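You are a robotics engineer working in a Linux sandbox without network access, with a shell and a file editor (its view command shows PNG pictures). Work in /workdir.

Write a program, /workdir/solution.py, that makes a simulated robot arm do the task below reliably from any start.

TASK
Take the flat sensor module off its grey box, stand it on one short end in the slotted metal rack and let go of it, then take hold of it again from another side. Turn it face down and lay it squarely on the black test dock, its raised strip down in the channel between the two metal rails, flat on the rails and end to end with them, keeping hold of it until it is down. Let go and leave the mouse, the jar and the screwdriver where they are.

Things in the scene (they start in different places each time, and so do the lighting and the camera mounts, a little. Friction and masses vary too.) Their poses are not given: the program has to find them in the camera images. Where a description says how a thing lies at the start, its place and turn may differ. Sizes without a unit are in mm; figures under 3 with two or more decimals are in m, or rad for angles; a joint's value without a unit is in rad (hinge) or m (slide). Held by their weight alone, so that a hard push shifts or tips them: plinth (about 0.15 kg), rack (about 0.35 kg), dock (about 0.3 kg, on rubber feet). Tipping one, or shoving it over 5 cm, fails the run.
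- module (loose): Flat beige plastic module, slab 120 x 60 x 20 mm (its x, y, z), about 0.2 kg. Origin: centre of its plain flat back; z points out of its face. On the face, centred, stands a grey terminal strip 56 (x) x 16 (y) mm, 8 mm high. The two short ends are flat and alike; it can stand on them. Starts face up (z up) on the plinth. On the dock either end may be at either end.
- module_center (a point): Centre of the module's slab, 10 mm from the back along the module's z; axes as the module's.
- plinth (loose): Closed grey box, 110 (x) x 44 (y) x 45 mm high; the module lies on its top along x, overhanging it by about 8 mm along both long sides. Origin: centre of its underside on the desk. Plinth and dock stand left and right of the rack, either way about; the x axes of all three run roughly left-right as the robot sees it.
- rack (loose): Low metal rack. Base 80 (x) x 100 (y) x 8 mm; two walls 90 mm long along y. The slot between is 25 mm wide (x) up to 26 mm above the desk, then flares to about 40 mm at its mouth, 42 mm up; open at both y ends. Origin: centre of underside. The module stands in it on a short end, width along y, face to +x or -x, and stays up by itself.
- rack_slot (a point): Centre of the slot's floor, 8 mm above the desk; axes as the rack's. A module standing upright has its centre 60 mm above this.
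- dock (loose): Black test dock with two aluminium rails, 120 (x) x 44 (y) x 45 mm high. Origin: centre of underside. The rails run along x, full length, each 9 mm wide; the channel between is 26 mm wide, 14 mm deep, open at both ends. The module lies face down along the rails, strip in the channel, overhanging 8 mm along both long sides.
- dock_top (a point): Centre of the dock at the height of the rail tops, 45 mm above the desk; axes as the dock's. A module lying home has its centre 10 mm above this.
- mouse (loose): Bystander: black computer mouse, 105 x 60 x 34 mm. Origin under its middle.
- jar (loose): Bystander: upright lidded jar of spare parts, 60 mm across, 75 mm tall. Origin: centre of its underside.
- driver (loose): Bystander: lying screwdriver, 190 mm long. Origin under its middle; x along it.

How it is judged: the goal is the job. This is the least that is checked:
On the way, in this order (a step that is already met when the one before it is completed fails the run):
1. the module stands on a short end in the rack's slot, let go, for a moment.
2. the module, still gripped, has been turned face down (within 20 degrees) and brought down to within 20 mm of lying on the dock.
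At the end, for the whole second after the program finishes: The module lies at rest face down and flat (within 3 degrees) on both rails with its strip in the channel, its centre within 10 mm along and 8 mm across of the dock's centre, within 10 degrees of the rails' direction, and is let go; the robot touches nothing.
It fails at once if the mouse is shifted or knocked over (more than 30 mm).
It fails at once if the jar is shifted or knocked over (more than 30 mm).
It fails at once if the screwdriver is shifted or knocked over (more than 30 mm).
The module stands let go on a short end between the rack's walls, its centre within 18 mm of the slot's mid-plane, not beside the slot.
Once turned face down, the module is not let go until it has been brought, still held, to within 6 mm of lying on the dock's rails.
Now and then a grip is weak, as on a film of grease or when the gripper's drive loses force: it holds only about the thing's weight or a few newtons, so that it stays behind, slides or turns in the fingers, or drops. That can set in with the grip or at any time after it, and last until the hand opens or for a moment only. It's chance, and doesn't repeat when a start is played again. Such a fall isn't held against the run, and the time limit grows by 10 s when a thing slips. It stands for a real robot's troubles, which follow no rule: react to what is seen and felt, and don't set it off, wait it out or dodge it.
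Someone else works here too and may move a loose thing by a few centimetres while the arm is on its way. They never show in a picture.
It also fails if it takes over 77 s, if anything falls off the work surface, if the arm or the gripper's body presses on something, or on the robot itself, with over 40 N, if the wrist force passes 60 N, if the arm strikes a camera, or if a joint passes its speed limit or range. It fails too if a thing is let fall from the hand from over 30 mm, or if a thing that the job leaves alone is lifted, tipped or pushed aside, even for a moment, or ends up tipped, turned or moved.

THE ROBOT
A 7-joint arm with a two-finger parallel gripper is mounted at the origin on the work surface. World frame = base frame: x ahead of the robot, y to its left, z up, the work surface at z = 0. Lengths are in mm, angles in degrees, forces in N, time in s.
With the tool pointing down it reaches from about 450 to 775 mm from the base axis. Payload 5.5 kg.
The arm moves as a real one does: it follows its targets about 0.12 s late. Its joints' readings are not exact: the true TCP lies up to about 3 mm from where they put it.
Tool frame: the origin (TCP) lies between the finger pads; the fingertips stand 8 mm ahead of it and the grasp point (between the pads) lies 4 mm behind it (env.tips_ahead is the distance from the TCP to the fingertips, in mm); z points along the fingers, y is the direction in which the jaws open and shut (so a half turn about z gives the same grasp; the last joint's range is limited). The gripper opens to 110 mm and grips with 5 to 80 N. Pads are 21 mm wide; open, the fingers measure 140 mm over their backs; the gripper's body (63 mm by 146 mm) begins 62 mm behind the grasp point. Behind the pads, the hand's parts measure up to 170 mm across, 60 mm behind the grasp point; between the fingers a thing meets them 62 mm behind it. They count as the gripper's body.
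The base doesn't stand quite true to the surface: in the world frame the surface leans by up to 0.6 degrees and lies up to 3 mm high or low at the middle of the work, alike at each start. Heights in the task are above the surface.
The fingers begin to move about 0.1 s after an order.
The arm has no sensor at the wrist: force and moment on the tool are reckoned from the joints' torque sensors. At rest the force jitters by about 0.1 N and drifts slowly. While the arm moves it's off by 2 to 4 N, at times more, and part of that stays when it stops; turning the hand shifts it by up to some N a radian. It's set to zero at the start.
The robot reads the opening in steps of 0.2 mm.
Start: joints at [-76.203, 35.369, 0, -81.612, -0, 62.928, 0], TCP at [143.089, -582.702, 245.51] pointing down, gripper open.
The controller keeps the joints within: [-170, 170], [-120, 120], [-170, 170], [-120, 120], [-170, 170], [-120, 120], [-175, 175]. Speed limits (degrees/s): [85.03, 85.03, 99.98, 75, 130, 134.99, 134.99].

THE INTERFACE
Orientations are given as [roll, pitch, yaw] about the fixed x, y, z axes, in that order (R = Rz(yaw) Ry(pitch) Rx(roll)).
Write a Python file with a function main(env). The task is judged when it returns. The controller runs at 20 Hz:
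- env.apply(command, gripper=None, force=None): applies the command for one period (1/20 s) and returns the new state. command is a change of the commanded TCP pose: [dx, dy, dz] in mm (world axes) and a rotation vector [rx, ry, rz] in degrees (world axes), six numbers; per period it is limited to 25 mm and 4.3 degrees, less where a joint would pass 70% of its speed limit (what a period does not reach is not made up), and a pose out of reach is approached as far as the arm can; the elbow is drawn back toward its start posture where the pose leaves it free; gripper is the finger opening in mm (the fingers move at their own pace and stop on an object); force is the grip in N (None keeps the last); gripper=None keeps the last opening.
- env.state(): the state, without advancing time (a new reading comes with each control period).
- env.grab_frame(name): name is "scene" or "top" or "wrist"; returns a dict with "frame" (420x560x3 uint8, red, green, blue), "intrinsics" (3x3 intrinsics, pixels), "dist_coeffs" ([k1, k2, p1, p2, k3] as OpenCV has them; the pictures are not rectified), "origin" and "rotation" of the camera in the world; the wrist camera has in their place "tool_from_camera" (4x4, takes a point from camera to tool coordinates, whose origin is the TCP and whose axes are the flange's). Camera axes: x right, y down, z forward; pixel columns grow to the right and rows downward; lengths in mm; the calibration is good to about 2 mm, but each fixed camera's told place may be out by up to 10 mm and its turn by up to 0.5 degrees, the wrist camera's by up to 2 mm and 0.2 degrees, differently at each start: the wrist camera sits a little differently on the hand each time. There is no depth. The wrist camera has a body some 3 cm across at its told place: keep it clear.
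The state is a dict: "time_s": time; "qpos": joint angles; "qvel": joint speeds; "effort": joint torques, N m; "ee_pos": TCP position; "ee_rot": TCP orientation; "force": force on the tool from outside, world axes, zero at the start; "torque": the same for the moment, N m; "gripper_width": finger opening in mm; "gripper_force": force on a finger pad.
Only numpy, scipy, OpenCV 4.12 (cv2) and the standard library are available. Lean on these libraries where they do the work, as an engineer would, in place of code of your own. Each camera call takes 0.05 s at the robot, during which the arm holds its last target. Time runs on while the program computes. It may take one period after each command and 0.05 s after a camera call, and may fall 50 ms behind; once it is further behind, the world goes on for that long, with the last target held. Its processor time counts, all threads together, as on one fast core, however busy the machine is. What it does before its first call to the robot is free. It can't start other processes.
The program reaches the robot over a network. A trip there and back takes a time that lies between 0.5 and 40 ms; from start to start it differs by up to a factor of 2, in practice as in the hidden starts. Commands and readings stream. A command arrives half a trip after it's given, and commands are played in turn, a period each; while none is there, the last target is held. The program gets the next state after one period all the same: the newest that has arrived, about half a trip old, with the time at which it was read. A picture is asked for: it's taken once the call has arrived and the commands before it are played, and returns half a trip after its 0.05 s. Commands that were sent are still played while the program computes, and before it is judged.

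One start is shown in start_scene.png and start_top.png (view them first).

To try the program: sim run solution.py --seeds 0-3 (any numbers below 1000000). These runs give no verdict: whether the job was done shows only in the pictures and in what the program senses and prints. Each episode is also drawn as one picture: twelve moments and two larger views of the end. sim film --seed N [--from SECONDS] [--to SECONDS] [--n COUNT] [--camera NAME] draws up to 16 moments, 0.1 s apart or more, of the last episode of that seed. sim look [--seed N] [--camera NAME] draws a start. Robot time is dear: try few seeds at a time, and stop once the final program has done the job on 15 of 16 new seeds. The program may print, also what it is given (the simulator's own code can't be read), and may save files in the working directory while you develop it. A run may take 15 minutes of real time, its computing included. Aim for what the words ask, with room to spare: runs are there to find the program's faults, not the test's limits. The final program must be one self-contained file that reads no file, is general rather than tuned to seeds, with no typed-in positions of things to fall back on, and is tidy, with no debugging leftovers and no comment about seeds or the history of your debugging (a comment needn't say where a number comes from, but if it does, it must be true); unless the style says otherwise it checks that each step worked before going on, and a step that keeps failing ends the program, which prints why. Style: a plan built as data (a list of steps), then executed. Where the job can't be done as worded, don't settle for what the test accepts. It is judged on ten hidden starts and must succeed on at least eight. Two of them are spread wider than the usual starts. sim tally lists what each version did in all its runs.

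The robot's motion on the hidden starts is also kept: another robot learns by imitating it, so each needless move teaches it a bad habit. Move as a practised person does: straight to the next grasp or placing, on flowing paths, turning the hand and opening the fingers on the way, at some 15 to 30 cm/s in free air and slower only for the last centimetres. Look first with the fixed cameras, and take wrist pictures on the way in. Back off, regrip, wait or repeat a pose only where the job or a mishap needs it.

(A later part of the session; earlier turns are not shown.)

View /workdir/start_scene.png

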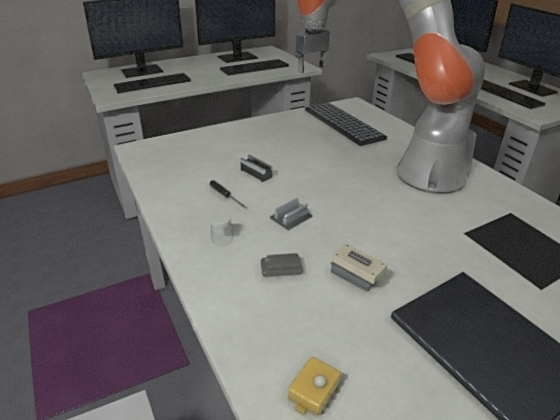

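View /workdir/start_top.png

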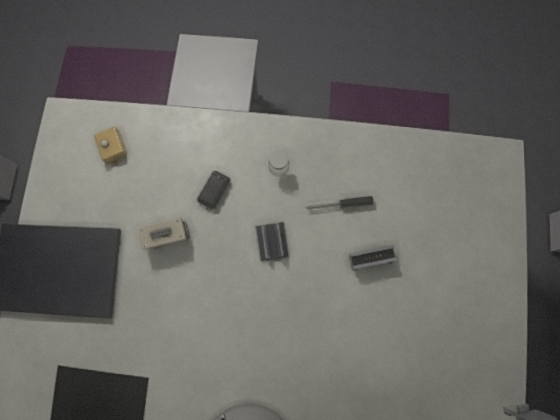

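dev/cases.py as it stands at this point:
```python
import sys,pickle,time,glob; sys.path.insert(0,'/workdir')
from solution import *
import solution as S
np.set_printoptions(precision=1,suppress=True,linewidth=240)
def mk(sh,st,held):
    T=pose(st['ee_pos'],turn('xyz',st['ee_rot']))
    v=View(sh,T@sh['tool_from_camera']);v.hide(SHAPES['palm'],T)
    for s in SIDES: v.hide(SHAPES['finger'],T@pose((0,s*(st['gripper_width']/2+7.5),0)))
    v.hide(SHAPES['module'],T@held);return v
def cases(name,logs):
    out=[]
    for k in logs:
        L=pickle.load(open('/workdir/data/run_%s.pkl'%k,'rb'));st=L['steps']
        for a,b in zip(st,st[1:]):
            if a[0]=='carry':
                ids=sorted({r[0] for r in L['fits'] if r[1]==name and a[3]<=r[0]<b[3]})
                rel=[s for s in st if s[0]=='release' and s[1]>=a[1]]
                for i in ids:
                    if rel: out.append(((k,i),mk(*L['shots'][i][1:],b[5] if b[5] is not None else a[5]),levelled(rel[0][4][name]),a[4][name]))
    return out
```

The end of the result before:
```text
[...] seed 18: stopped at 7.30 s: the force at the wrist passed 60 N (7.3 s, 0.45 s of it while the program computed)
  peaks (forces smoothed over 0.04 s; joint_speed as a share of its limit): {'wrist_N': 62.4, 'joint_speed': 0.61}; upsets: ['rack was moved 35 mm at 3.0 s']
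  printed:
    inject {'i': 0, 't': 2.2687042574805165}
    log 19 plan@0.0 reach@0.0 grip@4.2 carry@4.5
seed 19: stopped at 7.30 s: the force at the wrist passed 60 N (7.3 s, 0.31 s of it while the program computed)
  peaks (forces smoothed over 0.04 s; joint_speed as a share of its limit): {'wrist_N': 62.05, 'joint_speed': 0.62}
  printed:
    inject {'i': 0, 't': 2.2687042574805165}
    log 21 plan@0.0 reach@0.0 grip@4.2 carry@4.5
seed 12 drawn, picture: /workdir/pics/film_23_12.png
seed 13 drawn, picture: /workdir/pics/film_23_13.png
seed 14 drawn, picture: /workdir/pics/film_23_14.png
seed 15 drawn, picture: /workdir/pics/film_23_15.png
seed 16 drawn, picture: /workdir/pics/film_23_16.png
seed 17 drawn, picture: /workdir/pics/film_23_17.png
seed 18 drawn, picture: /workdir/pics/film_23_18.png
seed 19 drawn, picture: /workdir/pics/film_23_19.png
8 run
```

```bash
cd /workdir; python3 dev/show.py 15 s 6.3 7.1;python3 dev/show.py 18 s 7.3 9.2; python3 dev/show.py 20 s 12.6 13.4; python3 dev/show.py 20 f 4 | sed -n 8,28p; cd dev; python3 - <<'E'
from cases import *
L=pickle.load(open('/workdir/data/run_10.pkl','rb'));ims=[]
for key,v,p,_ in cases('dock',[10]):
    got=best_fit([Fit(*r[3]) for r in L['fits'] if r[0]==key[1] and r[1]=='dock']);tr=refine([v],SHAPES['dock'],p,(4,4,3,.3,.3,1.5))
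    print(got.pose[:3,3],got[1:],tr.pose[:3,3],tr[1:],track(v,SHAPES['dock'],_,FLAT,56)[1:])
    for f in(got,tr):
        im=cv2.resize(v.colour[:210,190:340,::-1],None,fx=2.2,fy=2.2,interpolation=cv2.INTER_CUBIC)
        for x,y in (v.project(transform(f.pose,v.outline(SHAPES['dock'],f.pose).points))-[190,0]+.5)*2.2-.5: cv2.circle(im,(int(x*4),int(y*4)),3,(0,255,0),-1,cv2.LINE_AA,2)
        ims.append(im)
cv2.imwrite('z.png',np.hstack(ims))
E
```

View /workdir/dev/m.png

View /workdir/dev/z.png

```text
6.30 [ 543.6 -131.7  123.1] cmd [  1.9 106.5 -52.9  39.4  -0.5  -2.7] F [-1.3  1.1 -2. ] w 59.8 gf 42.0 42
6.35 [ 543.6 -125.5  120.9] cmd [  2.   80.5 -62.4  30.1  -0.3  -2. ] F [-1.5  1.  -1.6] w 59.8 gf 42.0 42
6.46 [ 543.6 -116.8  116.3] cmd [  1.   47.6 -70.7  19.    0.   -1.5] F [-0.5  0.7 -1.5] w 59.8 gf 42.0 42
6.51 [ 543.8 -114.8  114.6] cmd [  1.5  14.3 -73.5   7.6   0.1  -0.8] F [-1.9  0.1 -0.4] w 59.8 gf 42.0 42
6.56 [ 544.  -113.2  111.8] cmd [   1.8   -6.6 -123.8    0.3    0.1   -0.2] F [-2.8  0.1  0.4] w 59.8 gf 42.0 61.5
6.61 [ 544.1 -112.5  107.7] cmd [   1.2   -6.5 -110.1   -0.2    0.1   -0.2] F [-0.3  1.6 -0.4] w 59.8 gf 42.0 61.5
6.71 [ 544.1 -112.2   99.3] cmd [  0.3  -4.3 -96.8  -0.6   0.3  -0.2] F [-1.7  1.3  1.1] w 61.2 gf 0.0 61.5
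6.76 [ 544.2 -112.2   96.1] cmd [ -0.2  -2.8 -84.5  -0.7   0.3  -0.2] F [-0.8  2.5  3.5] w 61.5 gf 0.0 61.5
6.81 [ 544.3 -112.5   92.3] cmd [ -0.3  -1.9 -73.2  -0.6   0.3  -0.2] F [-0.1  1.2  2. ] w 61.5 gf 0.0 61.5
6.86 [ 544.2 -112.6   88.4] cmd [ -0.4  -1.2 -63.1  -0.5   0.3  -0.1] F [-1.1  1.7  0.3] w 61.5 gf 0.0 42
6.91 [ 544.2 -112.7   84.8] cmd [ -0.3  -0.8 -54.3  -0.4   0.2  -0.1] F [-1.3  2.   0.9] w 61.5 gf 0.0 42
6.96 [ 544.4 -112.2   82.9] cmd [ -0.3  -0.5 -46.7  -0.3   0.2  -0.1] F [-11.5  -1.6  79.3] w 59.8 gf 42.0 42
7.33 [636.5  39.8 120. ] cmd [133.3 144.8   6.5 -51.6 -12.9 -10.6] F [-1.1  6.  -3.9] w 59.8 gf 42.0 42
7.38 [640.6  43.5 120.7] cmd [116.9 127.3  -3.2 -44.8 -12.   -9. ] F [-1.9  2.5 -3.9] w 59.8 gf 42.0 42
7.43 [645.8  48.6 121. ] cmd [106.4 116.1 -14.9 -40.5 -11.3  -8. ] F [ 0.7  4.1 -1.8] w 59.8 gf 42.0 42
7.48 [651.2  54.5 120.7] cmd [ 86.4  94.3 -27.7 -32.8  -9.5  -6.3] F [-0.4  5.6 -3. ] w 59.8 gf 42.0 42
7.53 [656.2  60.2 119.9] cmd [ 66.2  72.3 -41.9 -25.   -7.4  -4.7] F [ 0.1  3.9 -3.8] w 59.8 gf 42.0 42
7.63 [662.7  68.2 117.2] cmd [ 83.4  28.4 -14.7  -6.   -2.3  -2.5] F [ 0.1  6.5 -5.6] w 59.8 gf 42.0 61.5
7.68 [665.4  70.  116.5] cmd [100.4  28.8 -17.1  -5.4  -2.1  -2.7] F [-2.3  4.5 -4.5] w 59.8 gf 42.0 61.5
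7.73 [669.2  71.4 116. ] cmd [ 95.9  26.  -21.6  -4.7  -1.8  -2.5] F [-1.2  4.5 -0.8] w 61.0 gf 0.0 61.5
7.78 [673.6  72.6 115.3] cmd [ 81.7  21.1 -27.7  -3.7  -1.4  -2. ] F [ 1.   3.3 -1.6] w 61.2 gf 0.0 61.5
7.83 [677.9  73.9 114.2] cmd [ 63.5  14.2 -33.5  -2.   -0.9  -1.5] F [ 0.2  1.6 -2.3] w 61.5 gf 0.2 61.5
7.88 [681.8  74.9 112.8] cmd [ 45.5   7.1 -36.8  -0.1  -0.3  -0.9] F [ 2.5  4.3 -0.9] w 61.5 gf 0.1 42
7.93 [685.   75.7 111.2] cmd [ 33.8   4.7 -38.3   0.1  -0.1  -0.6] F [ 0.5  4.8 -0.8] w 61.5 gf 0.4 42
7.98 [687.4  75.8 110.6] cmd [ 25.1   3.5 -40.6   0.1  -0.1  -0.5] F [-7.6  4.8 48.8] w 60.3 gf 41.8 42
8.03 [689.2  75.8 110.4] cmd [-100.5  -23.4  139.8   -1.5    0.8    0.8] F [-7.5  5.9 64.6] w 60.3 gf 41.9 42
8.08 [688.9  75.7 110.9] cmd [-9.1 -2.1 12.6 -0.1  0.1  0.1] F [4.  4.  8.7] w 60.3 gf 41.9 42
8.13 [687.3  75.7 111.4] cmd [0. 0. 0. 0. 0. 0.] F [-0.5  4.4 -5.8] w 60.3 gf 41.9 42
8.18 [686.3  75.6 112.2] cmd [0. 0. 0. 0. 0. 0.] F [-0.6  4.4 -4.5] w 60.3 gf 41.9 42
8.23 [685.9  75.5 112.7] cmd [0. 0. 0. 0. 0. 0.] F [ 0.1  4.6 -4. ] w 60.3 gf 41.9 42
8.40 [685.6  75.4 112.9] cmd [ 0.  0. 40.  0.  0.  0.] F [ 0.2  5.1 -5. ] w 60.3 gf 41.9 42
8.45 [685.5  75.4 113.6] cmd [ 0.  0. 80.  0.  0.  0.] F [-0.4  5.5 -6.4] w 60.3 gf 41.9 42
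8.50 [685.5  75.4 115.7] cmd [ -0.   0. 120.  -0.  -0.  -0.] F [-0.   5.1 -6.9] w 60.3 gf 41.9 42
8.55 [685.4  75.4 119.6] cmd [  0.   0. 160.   0.   0.   0.] F [ 0.1  4.8 -6.8] w 60.3 gf 41.9 42
8.60 [685.4  75.4 125.4] cmd [  0.   0. 200.   0.   0.   0.] F [-0.   5.3 -5.7] w 60.3 gf 41.9 42
8.75 [685.8  75.5 141.6] cmd [  0.    0.  183.4   0.    0.    0. ] F [ 1.7  4.4 -4.9] w 60.3 gf 41.9 42
8.80 [685.5  75.4 145.5] cmd [  0.2   0.  140.1   0.   -0.    0. ] F [ 0.7  5.3 -7.2] w 60.3 gf 41.9 42
8.91 [685.8  75.4 156.3] cmd [0. 0. 0. 0. 0. 0.] F [ 1.2  4.2 -1.9] w 60.3 gf 41.9 42
8.96 [685.8  75.5 158.1] cmd [0. 0. 0. 0. 0. 0.] F [ 0.9  3.8 -3.7] w 60.3 gf 41.9 42
9.01 [685.7  75.4 158.7] cmd [0. 0. 0. 0. 0. 0.] F [ 0.4  4.3 -4. ] w 60.3 gf 41.9 42
9.18 [685.6  75.4 159.1] cmd [ 0.  0. 40. -0.  0.  0.] F [ 0.7  4.7 -5.4] w 60.3 gf 41.9 42
12.62 [543.1 121.   39.9] cmd [ -9.  -30.6 -87.3  -0.6  -0.4  -0.1] F [ 1.1 -1.1  1. ] w 92.0 gf 0.0 92
12.68 [542.6 119.3  35.4] cmd [ -7.9 -27.  -77.6  -0.7  -0.2  -0.1] F [ 0.8 -1.4  0.3] w 92.0 gf 0.0 92
12.72 [542.1 117.8  31.1] cmd [ -6.9 -23.8 -68.8  -0.7  -0.1  -0.1] F [ 0.3 -0.3 -0.7] w 92.0 gf 0.0 92
12.78 [541.6 116.5  27.2] cmd [ -6.  -21.1 -61.   -0.6  -0.1  -0.1] F [ 1.2 -1.5 -0.2] w 92.0 gf 0.0 92
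12.82 [541.3 115.3  23.7] cmd [ -5.3 -18.6 -54.   -0.4  -0.1  -0. ] F [ 2.7 -1.4 -0.8] w 92.0 gf 0.0 92
12.88 [541.  114.2  20.5] cmd [ -4.6 -16.5 -47.9  -0.3  -0.   -0. ] F [ 1.5 -1.2 -1.5] w 92.0 gf 0.0 92
12.93 [540.7 113.2  17.8] cmd [ -4.1 -14.6 -42.4  -0.3  -0.   -0. ] F [ 1.9 -1.2 -0.2] w 92.0 gf 0.0 92
12.97 [540.4 112.4  15.3] cmd [ -3.6 -13.  -37.6  -0.2  -0.   -0. ] F [ 1.  -1.  -0.3] w 92.0 gf 0.0 92
13.03 [540.2 111.6  13.2] cmd [-0.9 -3.  -8.7 -0.1 -0.  -0. ] F [ 1.9 -1.7 -0.2] w 92.0 gf 0.0 92
13.07 [540.1 111.1  11.6] cmd [-1.  -3.4 -9.8 -0.1 -0.  -0. ] F [ 1.1 -1.8 -0.6] w 92.0 gf 0.0 92
13.12 [540.  110.8  10.8] cmd [-0.2 -0.7 -2.2 -0.1 -0.  -0. ] F [-0.4  5.4 15.1] w 92.0 gf 8.1 92
13.18 [540.1 110.8  10.7] cmd [ 3.1 14.8 41.1  0.3  0.3  0.1] F [-1.8  5.5 19.3] w 92.0 gf 10.0 92
13.22 [540.  110.9  11.1] cmd [0. 0. 0. 0. 0. 0.] F [-0.4 -1.1  3.8] w 92.0 gf 1.9 92
13.28 [540.1 111.1  11.4] cmd [0. 0. 0. 0. 0. 0.] F [ 1.3 -1.9 -0.1] w 92.0 gf 0.0 92
13.32 [540.1 111.1  11.6] cmd [0. 0. 0. 0. 0. 0.] F [ 1.2 -2.2 -0.1] w 92.0 gf 0.0 92
13.38 [540.1 111.2  11.8] cmd [ 3.5 13.  37.7 -0.  -0.   0. ] F [ 1.2 -2.6 -1. ] w 92.0 gf 0.0 92
6 10.24 recover rack (4) [521.8  -9.7  -1.5] up [ 0.  0. 90.] yaw 165.2 sup 0.92 n 249 spr 0.9
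6 10.24 recover dock (4) [ 420.3 -222.5   -0. ] up [ 0.  0. 90.] yaw -175.6 sup 0.00 n 0 spr inf
6 10.24 recover module (56) [542.8 111.9   4. ] up [ 1.1  4.6 85.3] yaw -15.9 sup 0.92 n 146 spr 1.7 hand [ 44.2   2.1 200.2] 88.7
7 11.72 reach module (4) [540.1 109.7   8.1] up [ 0.4 -0.1 89.6] yaw -15.7 sup 1.00 n 95 spr 1.2 hand [ 48.7  -0.7 102.3] 58.1
8 12.02 reach module (1) [539.8 109.3   8.8] up [-1.1  0.5 88.8] yaw -15.6 sup 0.92 n 104 spr 1.0 hand [31.6 -0.8 79. ] 48.7
9 12.43 reach module (1) [539.6 109.2   8.2] up [-0.6  0.6 89.2] yaw -15.7 sup 0.72 n 125 spr 0.8 hand [16.6 -0.5 49.5] 49.7
10 14.82 recover rack (4) [521.2 -10.   -1.9] up [ 0.2 -0.  89.8] yaw 165.1 sup 0.89 n 212 spr 0.9
10 14.82 recover dock (4) [ 420.3 -222.5   -0. ] up [ 0.  0. 90.] yaw -175.6 sup 0.00 n 0 spr inf
10 14.82 recover module (56) [539.5 109.    9.7] up [-0.1  4.2 85.8] yaw 164.3 sup 0.90 n 165 spr 0.9 hand [-13.7  -4.1 194.4] 90.0
11 16.10 reach module (4) [540.3 110.4   9.8] up [-0.6  0.1 89.4] yaw -15.8 sup 1.00 n 117 spr 0.8 hand [ 32.9  -0.8 120.1] 63.6
12 16.36 reach module (1) [539.8 109.5   7.5] up [ 0.1 -0.1 89.8] yaw -15.6 sup 1.00 n 111 spr 1.1 hand [31.9 -0.6 87.6] 53.6
13 16.61 reach module (1) [539.7 109.4   8.3] up [-0.8  0.  89.2] yaw -15.7 sup 0.74 n 121 spr 0.8 hand [20.4 -0.3 54.7] 49.5
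14 17.86 carry module (1) [540.9 109.1  25.4] up [-0.3  0.  89.7] yaw -15.7 sup 0.98 n 110 spr 0.7 hand [2.6 1.3 5.2] 50.5
15 19.67 carry module (6) [526.4  19.  122.8] up [-70.3  -0.3  19.7] yaw -14.9 sup 0.75 n 110 spr 1.0 hand [ 2.2  1.5 13.5] 52.1
15 19.67 carry rack (4) [521.3 -10.7  -0.6] up [ 0.   0.1 89.9] yaw 165.2 sup 0.86 n 150 spr 0.5
16 20.08 carry module (6) [523.7   1.6 119.5] up [-84.2  -0.1   5.8] yaw -14.7 sup 0.75 n 118 spr 0.9 hand [ 2.2  1.5 13.6] 51.3
16 20.08 carry rack (1) [521.3 -10.6  -1.1] up [ 0.1  0.1 89.9] yaw 165.2 sup 0.85 n 128 spr 0.5
17 20.38 carry module (1) [522.4  -7.2 107.1] up [-88.9   0.1   1.1] yaw -14.6 sup 0.74 n 119 spr 0.8 hand [ 2.3  1.5 13.9] 51.7
17 20.38 carry rack (5) [521.4 -10.3  -1. ] up [ 0. -0. 90.] yaw 165.4 sup 0.62 n 128 spr 0.5
18 24.34 reach module (4) [520.9  -9.5  66.8] up [-89.3   0.7   0.2] yaw -15.0 sup 0.90 n 74 spr 0.5 hand [11.4  0.9 21.4] 47.3
19 25.44 carry module (1) [520.8  -9.7  79.3] up [-89.2   0.8   0.3] yaw -15.0 sup 0.87 n 80 spr 0.4 hand [-0.2  1.6 -3.8] 49.9
[ 547.6 -304.4    4.1] (np.float64(0.7122162609948017), np.float64(188.98956336786767), np.float64(0.638311573765422)) [ 547.  -311.1    4.4] (np.float64(0.8512557923943558), np.float64(189.61220483370647), np.float64(2.284924530952131)) (np.float64(0.786368021206718), np.float64(190.58956336786767), np.float64(0.6221381443837374))
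[ 547.  -306.4    6.2] (np.float64(0.5586781138208414), np.float64(182.42741742428237), np.float64(0.6538241631137658)) [ 546.  -317.5    5.8] (np.float64(0.8072673481796718), np.float64(206.7979685722787), np.float64(0.5706904245330328)) (np.float64(0.8146542949426596), np.float64(213.27612358323657), np.float64(0.5488307209714173))
[ 545.8 -317.8    5.5] (np.float64(0.6786928150451728), np.float64(167.77055826951272), np.float64(0.6574244531595148)) [ 545.9 -318.     6.1] (np.float64(0.6579149525377465), np.float64(164.68622679354758), np.float64(0.6004670791226464)) (np.float64(0.7286744485836758), np.float64(169.3705582695127), np.float64(0.6737429583216676))
```

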